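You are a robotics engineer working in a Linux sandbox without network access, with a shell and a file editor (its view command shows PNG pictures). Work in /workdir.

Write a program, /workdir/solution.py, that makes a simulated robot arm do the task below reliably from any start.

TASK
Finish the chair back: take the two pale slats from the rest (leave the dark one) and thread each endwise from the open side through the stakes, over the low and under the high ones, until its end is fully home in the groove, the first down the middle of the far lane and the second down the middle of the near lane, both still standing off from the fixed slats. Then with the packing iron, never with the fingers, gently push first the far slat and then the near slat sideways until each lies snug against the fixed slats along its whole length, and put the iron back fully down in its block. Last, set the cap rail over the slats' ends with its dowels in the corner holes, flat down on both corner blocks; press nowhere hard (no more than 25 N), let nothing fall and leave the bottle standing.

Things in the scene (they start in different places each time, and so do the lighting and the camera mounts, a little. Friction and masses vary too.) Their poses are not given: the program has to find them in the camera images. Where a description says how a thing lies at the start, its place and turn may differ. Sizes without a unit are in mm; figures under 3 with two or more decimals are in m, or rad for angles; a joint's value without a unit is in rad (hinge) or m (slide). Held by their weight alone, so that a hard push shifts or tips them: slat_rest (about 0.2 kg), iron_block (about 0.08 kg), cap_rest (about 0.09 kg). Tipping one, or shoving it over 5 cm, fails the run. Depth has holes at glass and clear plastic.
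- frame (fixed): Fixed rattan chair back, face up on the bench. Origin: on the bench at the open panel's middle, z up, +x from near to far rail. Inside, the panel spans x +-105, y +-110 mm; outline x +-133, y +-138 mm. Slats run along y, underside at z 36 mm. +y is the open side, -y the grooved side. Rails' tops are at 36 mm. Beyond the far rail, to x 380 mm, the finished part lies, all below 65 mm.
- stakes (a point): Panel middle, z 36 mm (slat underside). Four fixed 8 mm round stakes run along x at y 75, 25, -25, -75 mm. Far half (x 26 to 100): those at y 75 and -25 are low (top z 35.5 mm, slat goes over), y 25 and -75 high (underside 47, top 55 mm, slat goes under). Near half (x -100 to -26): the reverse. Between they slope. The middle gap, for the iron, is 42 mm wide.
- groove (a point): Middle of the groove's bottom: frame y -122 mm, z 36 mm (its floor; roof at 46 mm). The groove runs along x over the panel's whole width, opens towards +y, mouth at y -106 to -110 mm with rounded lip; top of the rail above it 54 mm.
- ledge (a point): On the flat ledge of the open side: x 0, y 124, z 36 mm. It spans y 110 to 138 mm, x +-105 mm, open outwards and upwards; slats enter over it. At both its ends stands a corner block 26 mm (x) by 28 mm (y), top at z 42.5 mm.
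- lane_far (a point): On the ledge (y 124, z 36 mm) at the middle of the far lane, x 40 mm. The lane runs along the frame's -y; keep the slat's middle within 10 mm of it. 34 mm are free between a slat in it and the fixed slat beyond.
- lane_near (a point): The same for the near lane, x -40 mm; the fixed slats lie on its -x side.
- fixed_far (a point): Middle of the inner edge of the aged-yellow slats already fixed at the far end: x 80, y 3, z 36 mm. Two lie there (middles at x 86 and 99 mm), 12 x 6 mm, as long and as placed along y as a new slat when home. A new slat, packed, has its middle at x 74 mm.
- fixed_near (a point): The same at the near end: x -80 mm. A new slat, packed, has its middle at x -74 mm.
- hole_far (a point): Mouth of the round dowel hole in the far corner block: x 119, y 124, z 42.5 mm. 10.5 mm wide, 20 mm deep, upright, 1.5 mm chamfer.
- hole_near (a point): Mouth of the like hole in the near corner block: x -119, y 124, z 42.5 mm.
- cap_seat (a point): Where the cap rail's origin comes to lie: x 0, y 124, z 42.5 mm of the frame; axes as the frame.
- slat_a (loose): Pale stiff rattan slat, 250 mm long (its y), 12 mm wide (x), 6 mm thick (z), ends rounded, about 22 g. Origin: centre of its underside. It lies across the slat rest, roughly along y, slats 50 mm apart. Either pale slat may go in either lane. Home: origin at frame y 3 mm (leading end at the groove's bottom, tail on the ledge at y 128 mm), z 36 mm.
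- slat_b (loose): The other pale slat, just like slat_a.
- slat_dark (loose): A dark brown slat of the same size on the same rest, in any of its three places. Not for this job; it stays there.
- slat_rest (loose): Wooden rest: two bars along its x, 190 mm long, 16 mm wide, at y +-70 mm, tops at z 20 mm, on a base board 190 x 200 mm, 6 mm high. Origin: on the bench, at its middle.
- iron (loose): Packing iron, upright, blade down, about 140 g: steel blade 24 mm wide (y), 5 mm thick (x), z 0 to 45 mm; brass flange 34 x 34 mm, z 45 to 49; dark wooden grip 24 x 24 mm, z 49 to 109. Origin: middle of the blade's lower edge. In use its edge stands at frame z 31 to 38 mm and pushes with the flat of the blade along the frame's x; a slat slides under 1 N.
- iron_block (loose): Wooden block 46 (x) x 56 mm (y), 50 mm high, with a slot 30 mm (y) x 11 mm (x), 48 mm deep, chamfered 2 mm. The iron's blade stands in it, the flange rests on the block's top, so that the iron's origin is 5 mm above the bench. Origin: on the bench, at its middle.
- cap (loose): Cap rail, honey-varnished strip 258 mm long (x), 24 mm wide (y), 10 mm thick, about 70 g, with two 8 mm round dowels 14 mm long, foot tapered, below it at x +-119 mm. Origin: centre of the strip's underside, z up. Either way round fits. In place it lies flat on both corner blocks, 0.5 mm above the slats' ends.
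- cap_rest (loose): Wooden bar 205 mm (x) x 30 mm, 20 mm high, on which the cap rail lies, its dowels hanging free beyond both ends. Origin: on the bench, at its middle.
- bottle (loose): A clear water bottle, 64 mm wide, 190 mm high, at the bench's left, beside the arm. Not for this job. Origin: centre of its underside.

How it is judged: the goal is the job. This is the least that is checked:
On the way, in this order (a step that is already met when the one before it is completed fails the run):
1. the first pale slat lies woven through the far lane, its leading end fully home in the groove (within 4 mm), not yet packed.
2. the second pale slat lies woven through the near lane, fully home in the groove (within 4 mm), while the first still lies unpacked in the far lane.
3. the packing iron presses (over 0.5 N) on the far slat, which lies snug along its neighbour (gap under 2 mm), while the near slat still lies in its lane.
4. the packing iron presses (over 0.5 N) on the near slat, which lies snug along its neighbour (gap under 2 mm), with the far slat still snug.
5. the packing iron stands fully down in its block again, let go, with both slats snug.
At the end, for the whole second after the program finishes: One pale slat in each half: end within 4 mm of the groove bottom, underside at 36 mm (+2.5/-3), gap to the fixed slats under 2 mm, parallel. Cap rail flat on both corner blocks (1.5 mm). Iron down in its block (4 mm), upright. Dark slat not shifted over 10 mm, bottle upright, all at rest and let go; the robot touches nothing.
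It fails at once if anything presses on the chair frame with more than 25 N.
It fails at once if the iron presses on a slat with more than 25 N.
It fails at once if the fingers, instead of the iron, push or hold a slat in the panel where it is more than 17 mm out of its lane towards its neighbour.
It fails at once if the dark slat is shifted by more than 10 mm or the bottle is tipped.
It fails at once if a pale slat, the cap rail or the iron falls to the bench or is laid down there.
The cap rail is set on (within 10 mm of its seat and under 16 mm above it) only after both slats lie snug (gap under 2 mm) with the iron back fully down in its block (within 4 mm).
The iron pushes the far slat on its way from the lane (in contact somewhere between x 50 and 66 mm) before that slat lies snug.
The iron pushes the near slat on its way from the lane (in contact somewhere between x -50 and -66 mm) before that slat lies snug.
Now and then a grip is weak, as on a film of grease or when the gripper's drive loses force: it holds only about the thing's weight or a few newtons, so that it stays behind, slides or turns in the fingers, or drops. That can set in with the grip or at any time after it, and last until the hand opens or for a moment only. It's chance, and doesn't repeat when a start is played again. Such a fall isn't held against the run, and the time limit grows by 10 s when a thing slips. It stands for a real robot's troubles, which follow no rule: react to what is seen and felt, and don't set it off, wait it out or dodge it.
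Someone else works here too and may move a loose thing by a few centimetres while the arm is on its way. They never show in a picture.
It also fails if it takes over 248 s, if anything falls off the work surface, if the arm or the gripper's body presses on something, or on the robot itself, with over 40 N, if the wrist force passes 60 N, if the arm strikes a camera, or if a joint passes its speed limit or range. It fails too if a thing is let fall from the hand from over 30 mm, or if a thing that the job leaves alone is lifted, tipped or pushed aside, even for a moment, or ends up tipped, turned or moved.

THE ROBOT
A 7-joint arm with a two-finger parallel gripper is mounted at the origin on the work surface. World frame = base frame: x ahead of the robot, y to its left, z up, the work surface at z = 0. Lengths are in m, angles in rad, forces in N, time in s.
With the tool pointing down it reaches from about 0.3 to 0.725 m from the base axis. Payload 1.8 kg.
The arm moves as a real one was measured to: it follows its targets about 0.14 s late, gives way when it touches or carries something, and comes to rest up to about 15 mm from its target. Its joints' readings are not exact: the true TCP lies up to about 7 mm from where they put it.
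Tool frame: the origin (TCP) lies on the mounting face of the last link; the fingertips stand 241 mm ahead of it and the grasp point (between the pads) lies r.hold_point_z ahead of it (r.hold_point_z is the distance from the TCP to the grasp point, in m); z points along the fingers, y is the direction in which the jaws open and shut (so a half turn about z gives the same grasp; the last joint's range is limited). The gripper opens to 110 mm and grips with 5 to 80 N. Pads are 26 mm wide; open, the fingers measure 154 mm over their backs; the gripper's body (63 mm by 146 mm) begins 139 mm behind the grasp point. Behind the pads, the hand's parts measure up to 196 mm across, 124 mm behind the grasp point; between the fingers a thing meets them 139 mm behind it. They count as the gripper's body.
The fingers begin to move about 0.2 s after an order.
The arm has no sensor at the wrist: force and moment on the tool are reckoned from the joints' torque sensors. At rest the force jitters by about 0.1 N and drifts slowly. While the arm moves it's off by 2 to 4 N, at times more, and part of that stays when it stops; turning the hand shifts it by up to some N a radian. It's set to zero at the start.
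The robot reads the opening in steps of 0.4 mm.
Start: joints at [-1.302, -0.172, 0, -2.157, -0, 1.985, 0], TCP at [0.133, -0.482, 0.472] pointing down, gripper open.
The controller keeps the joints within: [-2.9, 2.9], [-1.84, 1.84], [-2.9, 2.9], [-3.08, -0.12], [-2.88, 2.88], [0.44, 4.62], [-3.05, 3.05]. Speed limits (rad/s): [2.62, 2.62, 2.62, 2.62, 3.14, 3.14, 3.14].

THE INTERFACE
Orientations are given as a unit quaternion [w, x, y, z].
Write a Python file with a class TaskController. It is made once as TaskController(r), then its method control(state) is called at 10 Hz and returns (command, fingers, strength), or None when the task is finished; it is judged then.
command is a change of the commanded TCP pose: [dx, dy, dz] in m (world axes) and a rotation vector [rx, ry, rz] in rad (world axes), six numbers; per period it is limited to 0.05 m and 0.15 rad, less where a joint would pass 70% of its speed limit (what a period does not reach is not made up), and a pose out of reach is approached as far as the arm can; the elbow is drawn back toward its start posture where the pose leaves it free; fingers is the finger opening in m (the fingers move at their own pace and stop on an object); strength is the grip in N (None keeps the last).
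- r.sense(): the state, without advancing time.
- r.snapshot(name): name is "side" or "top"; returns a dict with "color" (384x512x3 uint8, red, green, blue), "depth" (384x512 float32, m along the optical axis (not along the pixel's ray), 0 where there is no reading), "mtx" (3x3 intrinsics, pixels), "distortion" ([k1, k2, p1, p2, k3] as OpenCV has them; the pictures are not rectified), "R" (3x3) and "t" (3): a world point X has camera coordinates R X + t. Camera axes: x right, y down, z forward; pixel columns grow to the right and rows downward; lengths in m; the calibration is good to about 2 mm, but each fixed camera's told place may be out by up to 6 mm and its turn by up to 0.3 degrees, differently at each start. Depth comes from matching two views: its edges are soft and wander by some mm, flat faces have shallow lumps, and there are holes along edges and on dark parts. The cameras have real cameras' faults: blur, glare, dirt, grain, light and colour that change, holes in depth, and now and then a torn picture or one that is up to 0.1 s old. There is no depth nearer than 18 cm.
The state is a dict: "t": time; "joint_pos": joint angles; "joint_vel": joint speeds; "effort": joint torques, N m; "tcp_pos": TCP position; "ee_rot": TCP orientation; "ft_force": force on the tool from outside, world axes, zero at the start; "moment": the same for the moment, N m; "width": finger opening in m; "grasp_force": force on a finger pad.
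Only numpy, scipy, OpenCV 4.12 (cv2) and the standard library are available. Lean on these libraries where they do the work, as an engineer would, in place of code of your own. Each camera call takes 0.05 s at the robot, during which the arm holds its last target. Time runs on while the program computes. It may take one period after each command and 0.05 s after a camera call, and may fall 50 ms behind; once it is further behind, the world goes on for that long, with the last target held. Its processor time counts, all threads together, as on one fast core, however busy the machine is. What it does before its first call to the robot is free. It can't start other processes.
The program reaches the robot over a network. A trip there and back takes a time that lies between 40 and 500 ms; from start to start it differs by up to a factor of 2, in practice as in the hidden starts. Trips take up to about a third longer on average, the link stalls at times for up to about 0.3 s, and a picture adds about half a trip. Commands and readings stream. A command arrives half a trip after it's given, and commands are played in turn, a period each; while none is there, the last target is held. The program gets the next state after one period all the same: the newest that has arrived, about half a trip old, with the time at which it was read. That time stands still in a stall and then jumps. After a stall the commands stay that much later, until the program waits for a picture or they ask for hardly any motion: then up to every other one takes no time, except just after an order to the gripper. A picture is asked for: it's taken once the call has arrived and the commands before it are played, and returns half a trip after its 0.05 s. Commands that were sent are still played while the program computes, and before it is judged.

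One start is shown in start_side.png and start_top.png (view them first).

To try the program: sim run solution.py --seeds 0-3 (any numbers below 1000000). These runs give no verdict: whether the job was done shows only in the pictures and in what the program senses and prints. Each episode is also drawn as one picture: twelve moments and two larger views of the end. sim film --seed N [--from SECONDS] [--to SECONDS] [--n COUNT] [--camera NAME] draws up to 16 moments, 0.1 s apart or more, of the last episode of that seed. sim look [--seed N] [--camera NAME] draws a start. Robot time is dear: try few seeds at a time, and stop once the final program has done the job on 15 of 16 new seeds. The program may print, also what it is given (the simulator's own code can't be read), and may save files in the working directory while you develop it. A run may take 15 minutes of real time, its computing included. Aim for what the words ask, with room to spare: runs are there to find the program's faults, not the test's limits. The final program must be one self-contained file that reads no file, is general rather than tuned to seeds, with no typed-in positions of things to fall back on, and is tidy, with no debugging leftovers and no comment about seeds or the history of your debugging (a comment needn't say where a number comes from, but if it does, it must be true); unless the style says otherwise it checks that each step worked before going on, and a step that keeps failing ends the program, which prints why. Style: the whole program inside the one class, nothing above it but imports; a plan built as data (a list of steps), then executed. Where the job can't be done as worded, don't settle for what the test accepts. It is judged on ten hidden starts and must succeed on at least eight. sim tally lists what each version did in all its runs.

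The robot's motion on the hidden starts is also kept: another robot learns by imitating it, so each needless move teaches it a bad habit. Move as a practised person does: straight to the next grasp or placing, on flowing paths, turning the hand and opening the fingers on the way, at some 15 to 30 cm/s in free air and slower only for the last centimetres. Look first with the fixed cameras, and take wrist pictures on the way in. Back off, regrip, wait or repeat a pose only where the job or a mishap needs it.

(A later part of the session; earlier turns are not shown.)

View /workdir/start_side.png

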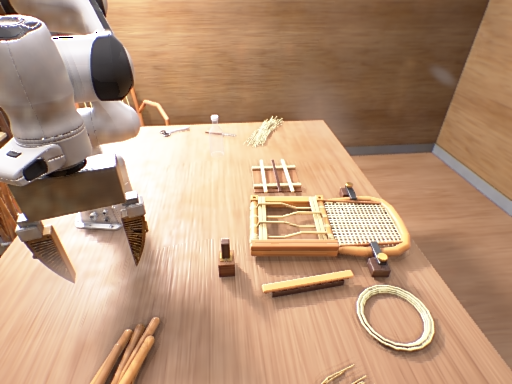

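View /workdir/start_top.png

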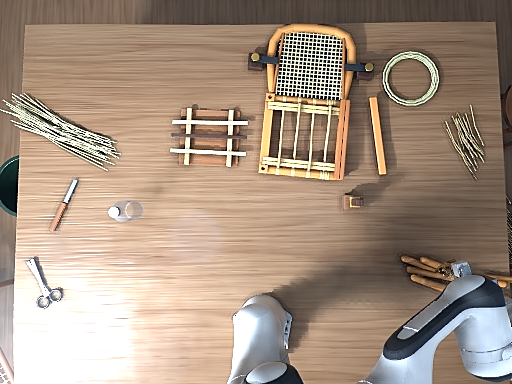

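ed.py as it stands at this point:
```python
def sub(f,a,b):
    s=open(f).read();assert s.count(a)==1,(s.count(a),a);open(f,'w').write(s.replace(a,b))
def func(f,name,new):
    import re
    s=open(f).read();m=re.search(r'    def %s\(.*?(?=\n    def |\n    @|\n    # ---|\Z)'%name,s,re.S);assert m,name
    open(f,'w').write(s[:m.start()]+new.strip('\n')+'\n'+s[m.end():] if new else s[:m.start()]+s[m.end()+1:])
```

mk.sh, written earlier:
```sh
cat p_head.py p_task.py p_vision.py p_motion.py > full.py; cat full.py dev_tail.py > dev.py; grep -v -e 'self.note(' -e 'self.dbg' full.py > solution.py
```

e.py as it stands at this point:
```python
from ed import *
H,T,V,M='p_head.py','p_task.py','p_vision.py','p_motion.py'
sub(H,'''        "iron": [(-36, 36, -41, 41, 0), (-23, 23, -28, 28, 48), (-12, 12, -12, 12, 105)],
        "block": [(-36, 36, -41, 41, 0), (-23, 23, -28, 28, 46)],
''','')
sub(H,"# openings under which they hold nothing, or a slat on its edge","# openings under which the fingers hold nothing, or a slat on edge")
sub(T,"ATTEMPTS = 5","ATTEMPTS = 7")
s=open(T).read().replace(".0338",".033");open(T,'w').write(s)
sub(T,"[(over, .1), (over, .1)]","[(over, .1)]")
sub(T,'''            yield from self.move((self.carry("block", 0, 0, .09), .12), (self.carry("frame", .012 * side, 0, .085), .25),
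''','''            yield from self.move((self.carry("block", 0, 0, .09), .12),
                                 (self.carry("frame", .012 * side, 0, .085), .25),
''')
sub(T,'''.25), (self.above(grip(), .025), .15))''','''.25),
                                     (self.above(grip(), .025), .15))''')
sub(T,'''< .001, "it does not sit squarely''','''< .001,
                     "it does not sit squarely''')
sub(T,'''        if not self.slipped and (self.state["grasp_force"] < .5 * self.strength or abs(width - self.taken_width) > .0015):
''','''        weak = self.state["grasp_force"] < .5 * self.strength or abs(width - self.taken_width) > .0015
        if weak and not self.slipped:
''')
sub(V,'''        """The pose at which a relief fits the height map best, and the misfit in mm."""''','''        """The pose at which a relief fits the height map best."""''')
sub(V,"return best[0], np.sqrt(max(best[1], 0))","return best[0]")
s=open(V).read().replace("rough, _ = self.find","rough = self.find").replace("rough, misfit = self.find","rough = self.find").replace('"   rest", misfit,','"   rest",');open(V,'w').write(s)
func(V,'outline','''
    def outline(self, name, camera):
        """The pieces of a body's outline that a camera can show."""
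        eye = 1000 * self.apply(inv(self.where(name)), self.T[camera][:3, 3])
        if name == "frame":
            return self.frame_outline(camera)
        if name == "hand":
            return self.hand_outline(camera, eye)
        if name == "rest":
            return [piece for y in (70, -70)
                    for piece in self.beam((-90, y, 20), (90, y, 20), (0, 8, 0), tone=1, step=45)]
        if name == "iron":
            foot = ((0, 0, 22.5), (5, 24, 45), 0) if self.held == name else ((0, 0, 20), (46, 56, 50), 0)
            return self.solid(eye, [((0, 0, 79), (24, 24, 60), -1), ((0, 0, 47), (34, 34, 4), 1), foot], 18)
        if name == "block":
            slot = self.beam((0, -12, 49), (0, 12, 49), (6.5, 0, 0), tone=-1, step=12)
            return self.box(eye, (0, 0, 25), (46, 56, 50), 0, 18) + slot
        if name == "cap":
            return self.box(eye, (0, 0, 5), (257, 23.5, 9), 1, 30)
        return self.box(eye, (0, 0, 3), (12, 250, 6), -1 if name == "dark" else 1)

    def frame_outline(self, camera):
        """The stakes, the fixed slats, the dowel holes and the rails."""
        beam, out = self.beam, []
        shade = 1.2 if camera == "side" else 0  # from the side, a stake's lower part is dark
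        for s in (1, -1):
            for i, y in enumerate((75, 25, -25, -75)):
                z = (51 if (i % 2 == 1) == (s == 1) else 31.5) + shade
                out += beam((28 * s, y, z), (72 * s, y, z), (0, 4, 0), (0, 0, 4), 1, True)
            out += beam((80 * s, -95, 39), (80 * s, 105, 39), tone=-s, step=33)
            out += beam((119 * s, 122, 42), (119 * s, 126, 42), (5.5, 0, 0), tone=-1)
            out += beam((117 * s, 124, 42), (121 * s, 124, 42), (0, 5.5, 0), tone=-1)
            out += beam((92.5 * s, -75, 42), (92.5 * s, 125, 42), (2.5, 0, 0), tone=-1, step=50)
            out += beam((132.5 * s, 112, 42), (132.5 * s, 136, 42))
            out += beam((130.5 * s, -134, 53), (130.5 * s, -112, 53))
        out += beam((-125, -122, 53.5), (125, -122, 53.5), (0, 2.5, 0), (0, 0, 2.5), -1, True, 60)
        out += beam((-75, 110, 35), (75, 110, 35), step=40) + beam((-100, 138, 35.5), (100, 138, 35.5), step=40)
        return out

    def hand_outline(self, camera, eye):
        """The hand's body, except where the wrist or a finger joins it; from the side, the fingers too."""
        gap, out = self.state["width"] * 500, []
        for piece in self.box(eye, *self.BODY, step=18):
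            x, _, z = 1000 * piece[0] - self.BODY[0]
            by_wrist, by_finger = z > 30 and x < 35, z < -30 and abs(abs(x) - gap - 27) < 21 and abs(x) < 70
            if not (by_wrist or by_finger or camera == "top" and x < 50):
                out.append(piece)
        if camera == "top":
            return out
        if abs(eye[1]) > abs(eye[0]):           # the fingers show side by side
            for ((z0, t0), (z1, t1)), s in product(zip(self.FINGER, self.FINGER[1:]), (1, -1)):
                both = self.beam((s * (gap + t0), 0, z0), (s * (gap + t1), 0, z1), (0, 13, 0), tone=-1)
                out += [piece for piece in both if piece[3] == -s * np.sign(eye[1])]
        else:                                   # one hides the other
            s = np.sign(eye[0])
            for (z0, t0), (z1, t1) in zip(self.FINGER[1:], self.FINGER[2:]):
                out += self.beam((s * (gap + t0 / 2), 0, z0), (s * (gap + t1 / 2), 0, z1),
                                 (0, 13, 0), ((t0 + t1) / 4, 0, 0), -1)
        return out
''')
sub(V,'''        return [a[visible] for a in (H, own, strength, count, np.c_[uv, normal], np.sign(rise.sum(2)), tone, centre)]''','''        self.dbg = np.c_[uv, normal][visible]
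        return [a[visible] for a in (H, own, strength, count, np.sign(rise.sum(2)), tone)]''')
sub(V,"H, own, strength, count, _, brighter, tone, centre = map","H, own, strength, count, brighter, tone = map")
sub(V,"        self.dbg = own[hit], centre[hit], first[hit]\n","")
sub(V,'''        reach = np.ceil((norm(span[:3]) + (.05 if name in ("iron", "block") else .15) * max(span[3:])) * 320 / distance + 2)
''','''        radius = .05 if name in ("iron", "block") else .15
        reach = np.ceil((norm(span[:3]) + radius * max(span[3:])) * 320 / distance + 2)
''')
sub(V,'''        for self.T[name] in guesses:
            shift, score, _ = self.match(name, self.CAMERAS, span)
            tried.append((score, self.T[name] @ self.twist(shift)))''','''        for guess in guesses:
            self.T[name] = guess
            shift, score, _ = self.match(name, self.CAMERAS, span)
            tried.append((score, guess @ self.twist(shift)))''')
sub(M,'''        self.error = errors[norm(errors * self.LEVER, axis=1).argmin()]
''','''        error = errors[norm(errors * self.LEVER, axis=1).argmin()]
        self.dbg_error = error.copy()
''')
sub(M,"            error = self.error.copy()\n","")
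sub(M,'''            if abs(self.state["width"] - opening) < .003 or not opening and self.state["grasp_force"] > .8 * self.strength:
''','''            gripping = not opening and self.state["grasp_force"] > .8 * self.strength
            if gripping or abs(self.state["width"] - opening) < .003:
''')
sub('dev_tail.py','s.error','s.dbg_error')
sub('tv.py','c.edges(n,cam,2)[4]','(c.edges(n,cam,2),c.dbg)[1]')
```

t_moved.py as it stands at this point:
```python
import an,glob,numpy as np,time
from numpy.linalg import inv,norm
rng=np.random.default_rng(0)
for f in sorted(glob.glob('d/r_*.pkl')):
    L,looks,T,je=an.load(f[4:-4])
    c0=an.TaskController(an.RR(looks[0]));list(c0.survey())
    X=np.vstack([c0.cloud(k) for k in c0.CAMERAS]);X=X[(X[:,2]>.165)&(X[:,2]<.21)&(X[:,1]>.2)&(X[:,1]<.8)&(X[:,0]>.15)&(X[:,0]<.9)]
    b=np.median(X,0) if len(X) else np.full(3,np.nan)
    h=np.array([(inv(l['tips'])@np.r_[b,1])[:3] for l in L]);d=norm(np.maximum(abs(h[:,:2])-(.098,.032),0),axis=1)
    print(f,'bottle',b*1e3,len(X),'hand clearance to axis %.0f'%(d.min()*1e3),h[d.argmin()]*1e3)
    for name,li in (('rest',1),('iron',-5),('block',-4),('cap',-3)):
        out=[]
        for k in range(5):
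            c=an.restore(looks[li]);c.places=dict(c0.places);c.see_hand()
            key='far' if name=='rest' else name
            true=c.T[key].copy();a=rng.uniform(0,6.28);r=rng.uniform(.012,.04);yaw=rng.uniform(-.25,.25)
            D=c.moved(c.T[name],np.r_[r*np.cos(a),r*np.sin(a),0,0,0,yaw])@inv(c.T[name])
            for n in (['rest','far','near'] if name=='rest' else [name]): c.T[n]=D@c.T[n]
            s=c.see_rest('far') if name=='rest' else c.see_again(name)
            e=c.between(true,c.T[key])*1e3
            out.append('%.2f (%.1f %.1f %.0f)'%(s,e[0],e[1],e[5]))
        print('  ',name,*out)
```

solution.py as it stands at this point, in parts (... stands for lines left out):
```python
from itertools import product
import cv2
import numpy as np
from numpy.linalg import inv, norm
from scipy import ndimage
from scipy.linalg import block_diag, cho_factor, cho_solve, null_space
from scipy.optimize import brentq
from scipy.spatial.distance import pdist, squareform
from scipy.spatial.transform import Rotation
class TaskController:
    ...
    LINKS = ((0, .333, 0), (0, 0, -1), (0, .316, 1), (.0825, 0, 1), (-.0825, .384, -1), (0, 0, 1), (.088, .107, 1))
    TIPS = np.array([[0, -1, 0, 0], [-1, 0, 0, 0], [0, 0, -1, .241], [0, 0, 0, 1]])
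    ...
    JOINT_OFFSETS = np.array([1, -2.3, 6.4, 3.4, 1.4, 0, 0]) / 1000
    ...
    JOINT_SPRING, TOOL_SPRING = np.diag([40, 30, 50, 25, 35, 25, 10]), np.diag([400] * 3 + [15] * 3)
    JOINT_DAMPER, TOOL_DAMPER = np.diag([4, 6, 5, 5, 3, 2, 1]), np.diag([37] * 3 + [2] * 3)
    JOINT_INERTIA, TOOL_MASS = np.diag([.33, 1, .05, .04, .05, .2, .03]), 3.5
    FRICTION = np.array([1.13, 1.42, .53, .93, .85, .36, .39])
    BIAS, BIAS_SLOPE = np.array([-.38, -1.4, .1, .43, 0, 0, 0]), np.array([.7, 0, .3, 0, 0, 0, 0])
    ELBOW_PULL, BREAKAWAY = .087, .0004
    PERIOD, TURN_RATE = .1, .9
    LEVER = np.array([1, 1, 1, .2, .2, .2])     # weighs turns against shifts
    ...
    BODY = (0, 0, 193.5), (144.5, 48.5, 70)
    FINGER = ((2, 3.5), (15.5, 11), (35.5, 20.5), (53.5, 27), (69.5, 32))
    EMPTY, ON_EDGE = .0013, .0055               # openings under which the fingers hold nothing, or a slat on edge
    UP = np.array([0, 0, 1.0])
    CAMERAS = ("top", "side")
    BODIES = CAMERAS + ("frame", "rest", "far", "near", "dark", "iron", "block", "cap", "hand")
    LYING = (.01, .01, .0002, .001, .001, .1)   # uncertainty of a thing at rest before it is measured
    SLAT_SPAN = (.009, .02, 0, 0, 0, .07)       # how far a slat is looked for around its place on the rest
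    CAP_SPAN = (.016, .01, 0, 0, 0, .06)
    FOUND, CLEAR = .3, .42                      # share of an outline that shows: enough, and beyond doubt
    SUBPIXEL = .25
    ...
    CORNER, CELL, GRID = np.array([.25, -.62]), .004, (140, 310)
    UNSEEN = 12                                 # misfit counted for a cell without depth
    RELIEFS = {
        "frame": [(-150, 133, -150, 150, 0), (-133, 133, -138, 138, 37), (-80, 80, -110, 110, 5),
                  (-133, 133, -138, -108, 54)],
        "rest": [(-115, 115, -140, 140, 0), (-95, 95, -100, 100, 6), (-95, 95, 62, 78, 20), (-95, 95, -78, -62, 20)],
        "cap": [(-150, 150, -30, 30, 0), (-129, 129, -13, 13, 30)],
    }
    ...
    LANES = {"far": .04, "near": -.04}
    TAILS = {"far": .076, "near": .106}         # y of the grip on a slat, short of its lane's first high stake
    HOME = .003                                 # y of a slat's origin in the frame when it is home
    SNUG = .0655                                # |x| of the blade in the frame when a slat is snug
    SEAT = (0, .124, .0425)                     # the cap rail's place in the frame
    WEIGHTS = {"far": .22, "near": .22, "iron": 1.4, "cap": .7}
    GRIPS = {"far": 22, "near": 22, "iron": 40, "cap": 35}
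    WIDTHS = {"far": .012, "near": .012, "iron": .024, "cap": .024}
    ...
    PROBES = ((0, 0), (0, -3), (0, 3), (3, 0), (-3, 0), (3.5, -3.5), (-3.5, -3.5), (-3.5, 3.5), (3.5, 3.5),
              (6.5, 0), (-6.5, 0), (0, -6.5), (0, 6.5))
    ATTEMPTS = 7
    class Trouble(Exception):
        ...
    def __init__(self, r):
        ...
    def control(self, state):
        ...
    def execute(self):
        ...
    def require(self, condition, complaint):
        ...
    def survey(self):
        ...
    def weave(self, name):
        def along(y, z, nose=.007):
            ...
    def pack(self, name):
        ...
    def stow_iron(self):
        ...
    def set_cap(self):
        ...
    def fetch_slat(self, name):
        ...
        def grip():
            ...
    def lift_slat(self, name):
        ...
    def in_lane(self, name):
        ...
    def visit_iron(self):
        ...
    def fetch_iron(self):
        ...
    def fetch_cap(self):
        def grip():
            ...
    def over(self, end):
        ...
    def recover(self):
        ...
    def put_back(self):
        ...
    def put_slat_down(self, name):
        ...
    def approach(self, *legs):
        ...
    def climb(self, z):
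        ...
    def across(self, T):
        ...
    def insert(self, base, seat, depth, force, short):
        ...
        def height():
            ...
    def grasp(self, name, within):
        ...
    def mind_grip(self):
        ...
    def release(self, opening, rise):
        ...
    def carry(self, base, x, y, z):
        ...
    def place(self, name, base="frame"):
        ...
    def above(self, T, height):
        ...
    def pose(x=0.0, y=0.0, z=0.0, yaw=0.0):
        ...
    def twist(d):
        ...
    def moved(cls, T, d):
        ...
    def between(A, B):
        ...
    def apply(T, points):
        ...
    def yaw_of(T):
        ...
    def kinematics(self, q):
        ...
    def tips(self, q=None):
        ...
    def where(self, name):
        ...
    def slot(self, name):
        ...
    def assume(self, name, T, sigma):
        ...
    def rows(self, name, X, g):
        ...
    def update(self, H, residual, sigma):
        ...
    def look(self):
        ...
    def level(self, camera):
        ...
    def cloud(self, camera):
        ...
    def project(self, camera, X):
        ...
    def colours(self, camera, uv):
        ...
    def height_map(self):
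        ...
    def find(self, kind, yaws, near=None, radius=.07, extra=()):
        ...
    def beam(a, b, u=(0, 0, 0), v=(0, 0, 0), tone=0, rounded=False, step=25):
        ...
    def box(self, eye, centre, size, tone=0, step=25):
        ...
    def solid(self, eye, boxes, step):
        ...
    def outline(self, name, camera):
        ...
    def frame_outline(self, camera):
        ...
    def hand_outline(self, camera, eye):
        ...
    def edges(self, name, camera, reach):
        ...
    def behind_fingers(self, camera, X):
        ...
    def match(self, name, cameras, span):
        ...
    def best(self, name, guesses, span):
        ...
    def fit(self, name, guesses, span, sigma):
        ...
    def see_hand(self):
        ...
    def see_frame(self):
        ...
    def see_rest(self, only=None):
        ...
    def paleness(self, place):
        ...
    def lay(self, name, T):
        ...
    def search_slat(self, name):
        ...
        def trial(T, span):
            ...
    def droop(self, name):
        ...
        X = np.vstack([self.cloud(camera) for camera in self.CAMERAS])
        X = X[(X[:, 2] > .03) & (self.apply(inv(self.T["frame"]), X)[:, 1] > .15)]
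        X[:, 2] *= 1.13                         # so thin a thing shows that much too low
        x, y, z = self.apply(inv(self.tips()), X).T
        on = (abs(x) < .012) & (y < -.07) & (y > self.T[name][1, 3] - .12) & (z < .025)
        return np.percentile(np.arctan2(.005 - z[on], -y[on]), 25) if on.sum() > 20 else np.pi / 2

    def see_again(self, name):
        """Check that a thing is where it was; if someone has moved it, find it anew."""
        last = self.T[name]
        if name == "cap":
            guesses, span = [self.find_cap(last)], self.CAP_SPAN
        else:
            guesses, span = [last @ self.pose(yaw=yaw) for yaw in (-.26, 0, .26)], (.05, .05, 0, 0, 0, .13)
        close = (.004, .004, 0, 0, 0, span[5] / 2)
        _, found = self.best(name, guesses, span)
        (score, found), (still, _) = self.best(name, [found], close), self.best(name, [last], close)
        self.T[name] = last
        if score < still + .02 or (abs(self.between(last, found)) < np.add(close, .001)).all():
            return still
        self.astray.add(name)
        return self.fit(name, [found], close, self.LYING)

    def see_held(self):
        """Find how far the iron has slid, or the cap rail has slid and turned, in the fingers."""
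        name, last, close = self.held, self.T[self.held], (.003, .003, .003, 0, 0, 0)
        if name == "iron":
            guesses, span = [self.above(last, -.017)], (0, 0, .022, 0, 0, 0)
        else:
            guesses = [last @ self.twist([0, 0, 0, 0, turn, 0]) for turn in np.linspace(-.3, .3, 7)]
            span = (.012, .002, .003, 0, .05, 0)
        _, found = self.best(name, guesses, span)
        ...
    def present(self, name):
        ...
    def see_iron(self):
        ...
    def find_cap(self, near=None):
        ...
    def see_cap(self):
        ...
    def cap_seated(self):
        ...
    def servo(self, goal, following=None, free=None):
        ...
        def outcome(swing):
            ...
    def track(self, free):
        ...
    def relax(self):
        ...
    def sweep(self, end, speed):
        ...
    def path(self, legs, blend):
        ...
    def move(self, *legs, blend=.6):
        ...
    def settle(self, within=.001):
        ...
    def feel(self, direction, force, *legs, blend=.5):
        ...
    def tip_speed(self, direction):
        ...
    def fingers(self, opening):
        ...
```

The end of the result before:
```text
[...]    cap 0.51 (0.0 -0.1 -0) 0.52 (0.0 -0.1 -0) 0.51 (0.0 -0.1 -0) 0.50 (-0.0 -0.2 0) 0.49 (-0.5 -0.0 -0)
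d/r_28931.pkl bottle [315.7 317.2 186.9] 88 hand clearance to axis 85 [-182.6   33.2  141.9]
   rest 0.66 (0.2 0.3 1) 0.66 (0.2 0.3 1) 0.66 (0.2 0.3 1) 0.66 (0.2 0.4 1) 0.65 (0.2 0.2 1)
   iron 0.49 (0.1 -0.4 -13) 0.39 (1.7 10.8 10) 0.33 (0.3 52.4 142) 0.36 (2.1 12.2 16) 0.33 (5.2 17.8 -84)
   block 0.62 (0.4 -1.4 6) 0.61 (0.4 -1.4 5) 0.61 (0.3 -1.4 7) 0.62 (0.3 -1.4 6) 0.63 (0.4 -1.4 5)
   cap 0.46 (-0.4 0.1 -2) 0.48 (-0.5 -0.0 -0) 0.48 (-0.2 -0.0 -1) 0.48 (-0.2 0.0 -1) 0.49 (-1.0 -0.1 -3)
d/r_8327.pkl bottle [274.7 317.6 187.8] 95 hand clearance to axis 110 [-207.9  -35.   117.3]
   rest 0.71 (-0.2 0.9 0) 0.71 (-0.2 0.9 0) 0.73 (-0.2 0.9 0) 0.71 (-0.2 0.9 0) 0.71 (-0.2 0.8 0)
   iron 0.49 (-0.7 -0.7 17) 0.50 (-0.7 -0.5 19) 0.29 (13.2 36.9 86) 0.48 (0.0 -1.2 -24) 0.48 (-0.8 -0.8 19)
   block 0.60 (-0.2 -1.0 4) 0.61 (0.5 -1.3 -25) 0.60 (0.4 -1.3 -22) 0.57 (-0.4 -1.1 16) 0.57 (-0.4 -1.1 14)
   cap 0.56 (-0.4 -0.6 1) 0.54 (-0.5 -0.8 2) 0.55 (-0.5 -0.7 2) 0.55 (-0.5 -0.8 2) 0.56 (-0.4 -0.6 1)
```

```bash
cd /workdir && cat > e.py <<'EOF'
from ed import *
H,T,V,M='p_head.py','p_task.py','p_vision.py','p_motion.py'
func(V,'see_again','''
    def see_again(self, name):
        """Check that a thing is where it was; if someone has moved it, find it anew."""
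        last = self.T[name]
        if name == "cap":
            guesses, span = [self.find_cap(last)], self.CAP_SPAN
        else:
            around = [last @ self.pose(x, y) for x, y in product(np.linspace(-.044, .044, 5), repeat=2)]
            _, rough = self.best(name, around, (.012, .012, 0, 0, 0, .2))
            guesses, span = [rough @ self.pose(yaw=yaw) for yaw in (-.24, 0, .24)], (.006, .006, 0, 0, 0, .13)
        close = (.004, .004, 0, 0, 0, span[5] / 2)
        _, found = self.best(name, guesses, span)
        (score, found), (still, _) = self.best(name, [found], close), self.best(name, [last], close)
        self.note("   again", name, still, score, self.between(last, found) * 1e3)
        self.T[name] = last
        if score < still + .02 or (abs(self.between(last, found)) < np.add(close, .001)).all():
            return still
        self.astray.add(name)
        return self.fit(name, [found], close, self.LYING)
''')
EOF
python3 e.py; sh mk.sh; sed -n 343p solution.py
sed -i "s/s=c.see_rest('far') if/t0=time.process_time();s=c.see_rest('far') if/; s/print('  ',name,\*out)/print('  ',name,*out,'%.2fs'%(time.process_time()-t0))/; s/(('rest',1),('iron',-5),('block',-4),('cap',-3))/(('iron',-5),('block',-4))/; s/range(5)/range(7)/" t_moved.py; python3 t_moved.py | grep -v bottle
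```

```text
            self.leaving = [(self.goal @ self.pose(x * away, 0, z), .04) for x, z in ((0, .008), (.02, .008), (.02, .03))]
   iron 0.43 (0.1 -0.1 24) 0.44 (0.2 0.0 22) 0.43 (0.3 0.0 37) 0.45 (0.2 -0.0 31) 0.44 (0.1 -0.0 10) 0.44 (0.2 0.0 22) 0.40 (1.1 2.5 204) 0.34s
   block 0.54 (0.2 -0.7 26) 0.55 (0.2 -0.7 25) 0.56 (0.2 -0.7 24) 0.55 (0.2 -0.8 29) 0.53 (0.2 -0.7 19) 0.55 (0.2 -0.7 23) 0.55 (0.2 -0.7 22) 0.22s
   iron 0.50 (-0.3 -0.4 2) 0.49 (-0.3 -0.3 2) 0.50 (-0.3 -0.3 0) 0.49 (-0.3 -0.4 3) 0.47 (-0.3 -0.4 4) 0.50 (-0.3 -0.4 1) 0.50 (-0.3 -0.4 2) 0.41s
   block 0.51 (-0.6 -1.0 -5) 0.51 (-0.7 -1.0 -6) 0.52 (-0.7 -1.0 -5) 0.51 (-0.7 -1.0 -6) 0.51 (-0.7 -1.0 -5) 0.53 (-0.7 -1.0 -5) 0.51 (-0.7 -1.0 -6) 0.27s
   iron 0.50 (-0.4 -0.3 15) 0.51 (-0.6 -0.8 12) 0.52 (-0.5 -0.7 12) 0.50 (-0.3 -0.3 22) 0.49 (-0.4 -0.3 14) 0.49 (-0.4 -0.1 17) 0.50 (-0.3 -0.3 22) 0.41s
   block 0.60 (-0.9 -1.5 28) 0.58 (-1.0 -1.5 19) 0.59 (-1.0 -1.5 17) 0.57 (-1.0 -1.5 29) 0.58 (-1.0 -1.5 17) 0.60 (-1.0 -1.5 18) 0.57 (-0.9 -1.3 25) 0.24s
   iron 0.56 (-0.0 0.1 11) 0.55 (-0.1 0.2 10) 0.56 (-0.1 0.1 9) 0.54 (-0.0 -0.5 10) 0.56 (-0.1 0.1 11) 0.57 (-0.0 0.0 12) 0.57 (-0.0 0.1 11) 0.38s
   block 0.59 (-0.3 -1.8 13) 0.55 (-0.6 9.0 4) 0.59 (-0.4 -2.0 15) 0.59 (-0.3 -1.8 13) 0.58 (-0.3 -1.8 12) 0.58 (-0.4 -2.0 15) 0.58 (-0.3 -1.8 15) 0.24s
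   iron 0.51 (0.3 0.2 -10) 0.51 (0.2 0.1 -9) 0.50 (0.2 0.1 -10) 0.49 (0.2 -0.0 -9) 0.50 (0.2 0.1 -8) 0.50 (0.2 0.0 -8) 0.50 (0.2 0.1 -10) 0.39s
   block 0.57 (0.2 -0.8 8) 0.57 (0.2 -0.8 9) 0.57 (0.2 -0.9 6) 0.57 (0.2 -0.8 8) 0.57 (0.2 -0.8 8) 0.56 (0.2 -0.8 8) 0.56 (0.2 -0.8 8) 0.25s
   iron 0.45 (0.1 -0.6 11) 0.44 (0.3 -0.6 40) 0.44 (0.3 -0.2 -5) 0.45 (0.3 -0.2 -14) 0.45 (0.8 0.8 -45) 0.44 (0.1 -0.7 28) 0.45 (0.2 -0.5 40) 0.42s
   block 0.53 (0.3 -0.9 52) 0.54 (0.3 -0.9 52) 0.55 (0.3 -0.9 48) 0.54 (0.3 -0.9 51) 0.54 (0.3 -1.0 49) 0.53 (0.2 -1.0 53) 0.54 (0.3 -0.9 48) 0.25s
   iron 0.48 (-0.0 -0.4 -7) 0.46 (-0.1 -0.6 -6) 0.48 (0.0 -0.4 -5) 0.47 (0.0 -0.4 -3) 0.50 (0.1 -0.4 -6) 0.48 (0.0 -0.5 -11) 0.46 (-0.0 -0.4 -7) 0.36s
   block 0.63 (0.4 -1.4 6) 0.61 (0.2 -1.3 -6) 0.58 (0.3 -1.3 -8) 0.63 (0.3 -1.4 6) 0.60 (0.3 -1.4 5) 0.62 (0.4 -1.4 6) 0.61 (0.4 -1.4 5) 0.24s
   iron 0.48 (-0.1 -1.2 -19) 0.50 (-0.8 -0.8 19) 0.49 (-0.1 -1.3 -23) 0.50 (-0.8 -0.8 19) 0.48 (-0.6 -0.8 9) 0.48 (-0.0 -1.3 -22) 0.50 (-0.8 -0.5 20) 0.36s
   block 0.59 (0.4 -1.3 -21) 0.60 (0.4 -1.3 -24) 0.60 (0.4 -1.3 -24) 0.62 (0.5 -1.3 -24) 0.60 (0.2 -1.4 -17) 0.60 (0.4 -1.4 -23) 0.62 (0.4 -1.3 -23) 0.21s
```

```bash
cd /workdir && cat > e.py <<'EOF'
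from ed import *
H,T,V,M='p_head.py','p_task.py','p_vision.py','p_motion.py'
func(V,'see_again','''
    def see_again(self, name):
        """Check that a thing is where it was; if someone has moved it, find it anew."""
        def search(offsets):
            if name == "cap":
                return self.best(name, [self.find_cap(last)], self.CAP_SPAN)[1]
            around = [last @ self.pose(x, y) for x, y in product(offsets, repeat=2)]
            _, rough = self.best(name, around, (.013, .013, 0, 0, 0, .2))
            return self.best(name, [rough @ self.pose(yaw=a) for a in (-.24, 0, .24)], (.01, .01, 0, 0, 0, .13))[1]

        last, close = self.T[name], (.004, .004, 0, 0, 0, .03 if name == "cap" else .065)
        still, _ = self.best(name, [last], close)
        for offsets in ([0], np.linspace(-.046, .046, 5)):
            score, found = self.best(name, [search(offsets)], close)
            stayed = score < still + .02 or (abs(self.between(last, found)) < np.add(close, .001)).all()
            self.note("   again", name, still, score, self.between(last, found) * 1e3)
            if stayed and still > self.CLEAR:
                break
        self.T[name] = last
        if stayed:
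            return still
        self.astray.add(name)
        return self.fit(name, [found], close, self.LYING)
''')
sub(T,'''            self.leaving = [(self.goal @ self.pose(x * away, 0, z), .04) for x, z in ((0, .008), (.02, .008), (.02, .03))]''','''            self.leaving = [(self.goal @ self.pose(x * away, 0, z), .04)
                            for x, z in ((0, .008), (.02, .008), (.02, .03))]''')
EOF
python3 e.py; sh mk.sh; sed -i "s/range(7)/range(25)/; s/out.append('%.2f (%.1f %.1f %.0f)'%(s,e\[0\],e\[1\],e\[5\]))/out+=['%.2f (%.1f %.1f %.0f) r%.0f'%(s,e[0],e[1],e[5],r*1e3)]*int(norm(e[:2])>3 or abs(e[5])>100)/; s/uniform(.012,.04)/uniform(.012,.05)/" t_moved.py; python3 t_moved.py | grep -v bottle
```

```text
   iron 0.40 (0.9 2.5 190) r22 0.43s
   block 0.29s
   iron 0.46s
   block 0.31s
   iron 0.43s
   block 0.30s
   iron 0.42s
   block 0.54 (-0.5 9.0 2) r28 0.27s
   iron 0.44s
   block 0.31s
   iron 0.48s
   block 0.30s
   iron 0.46s
   block 0.30s
   iron 0.47s
   block 0.31s
```

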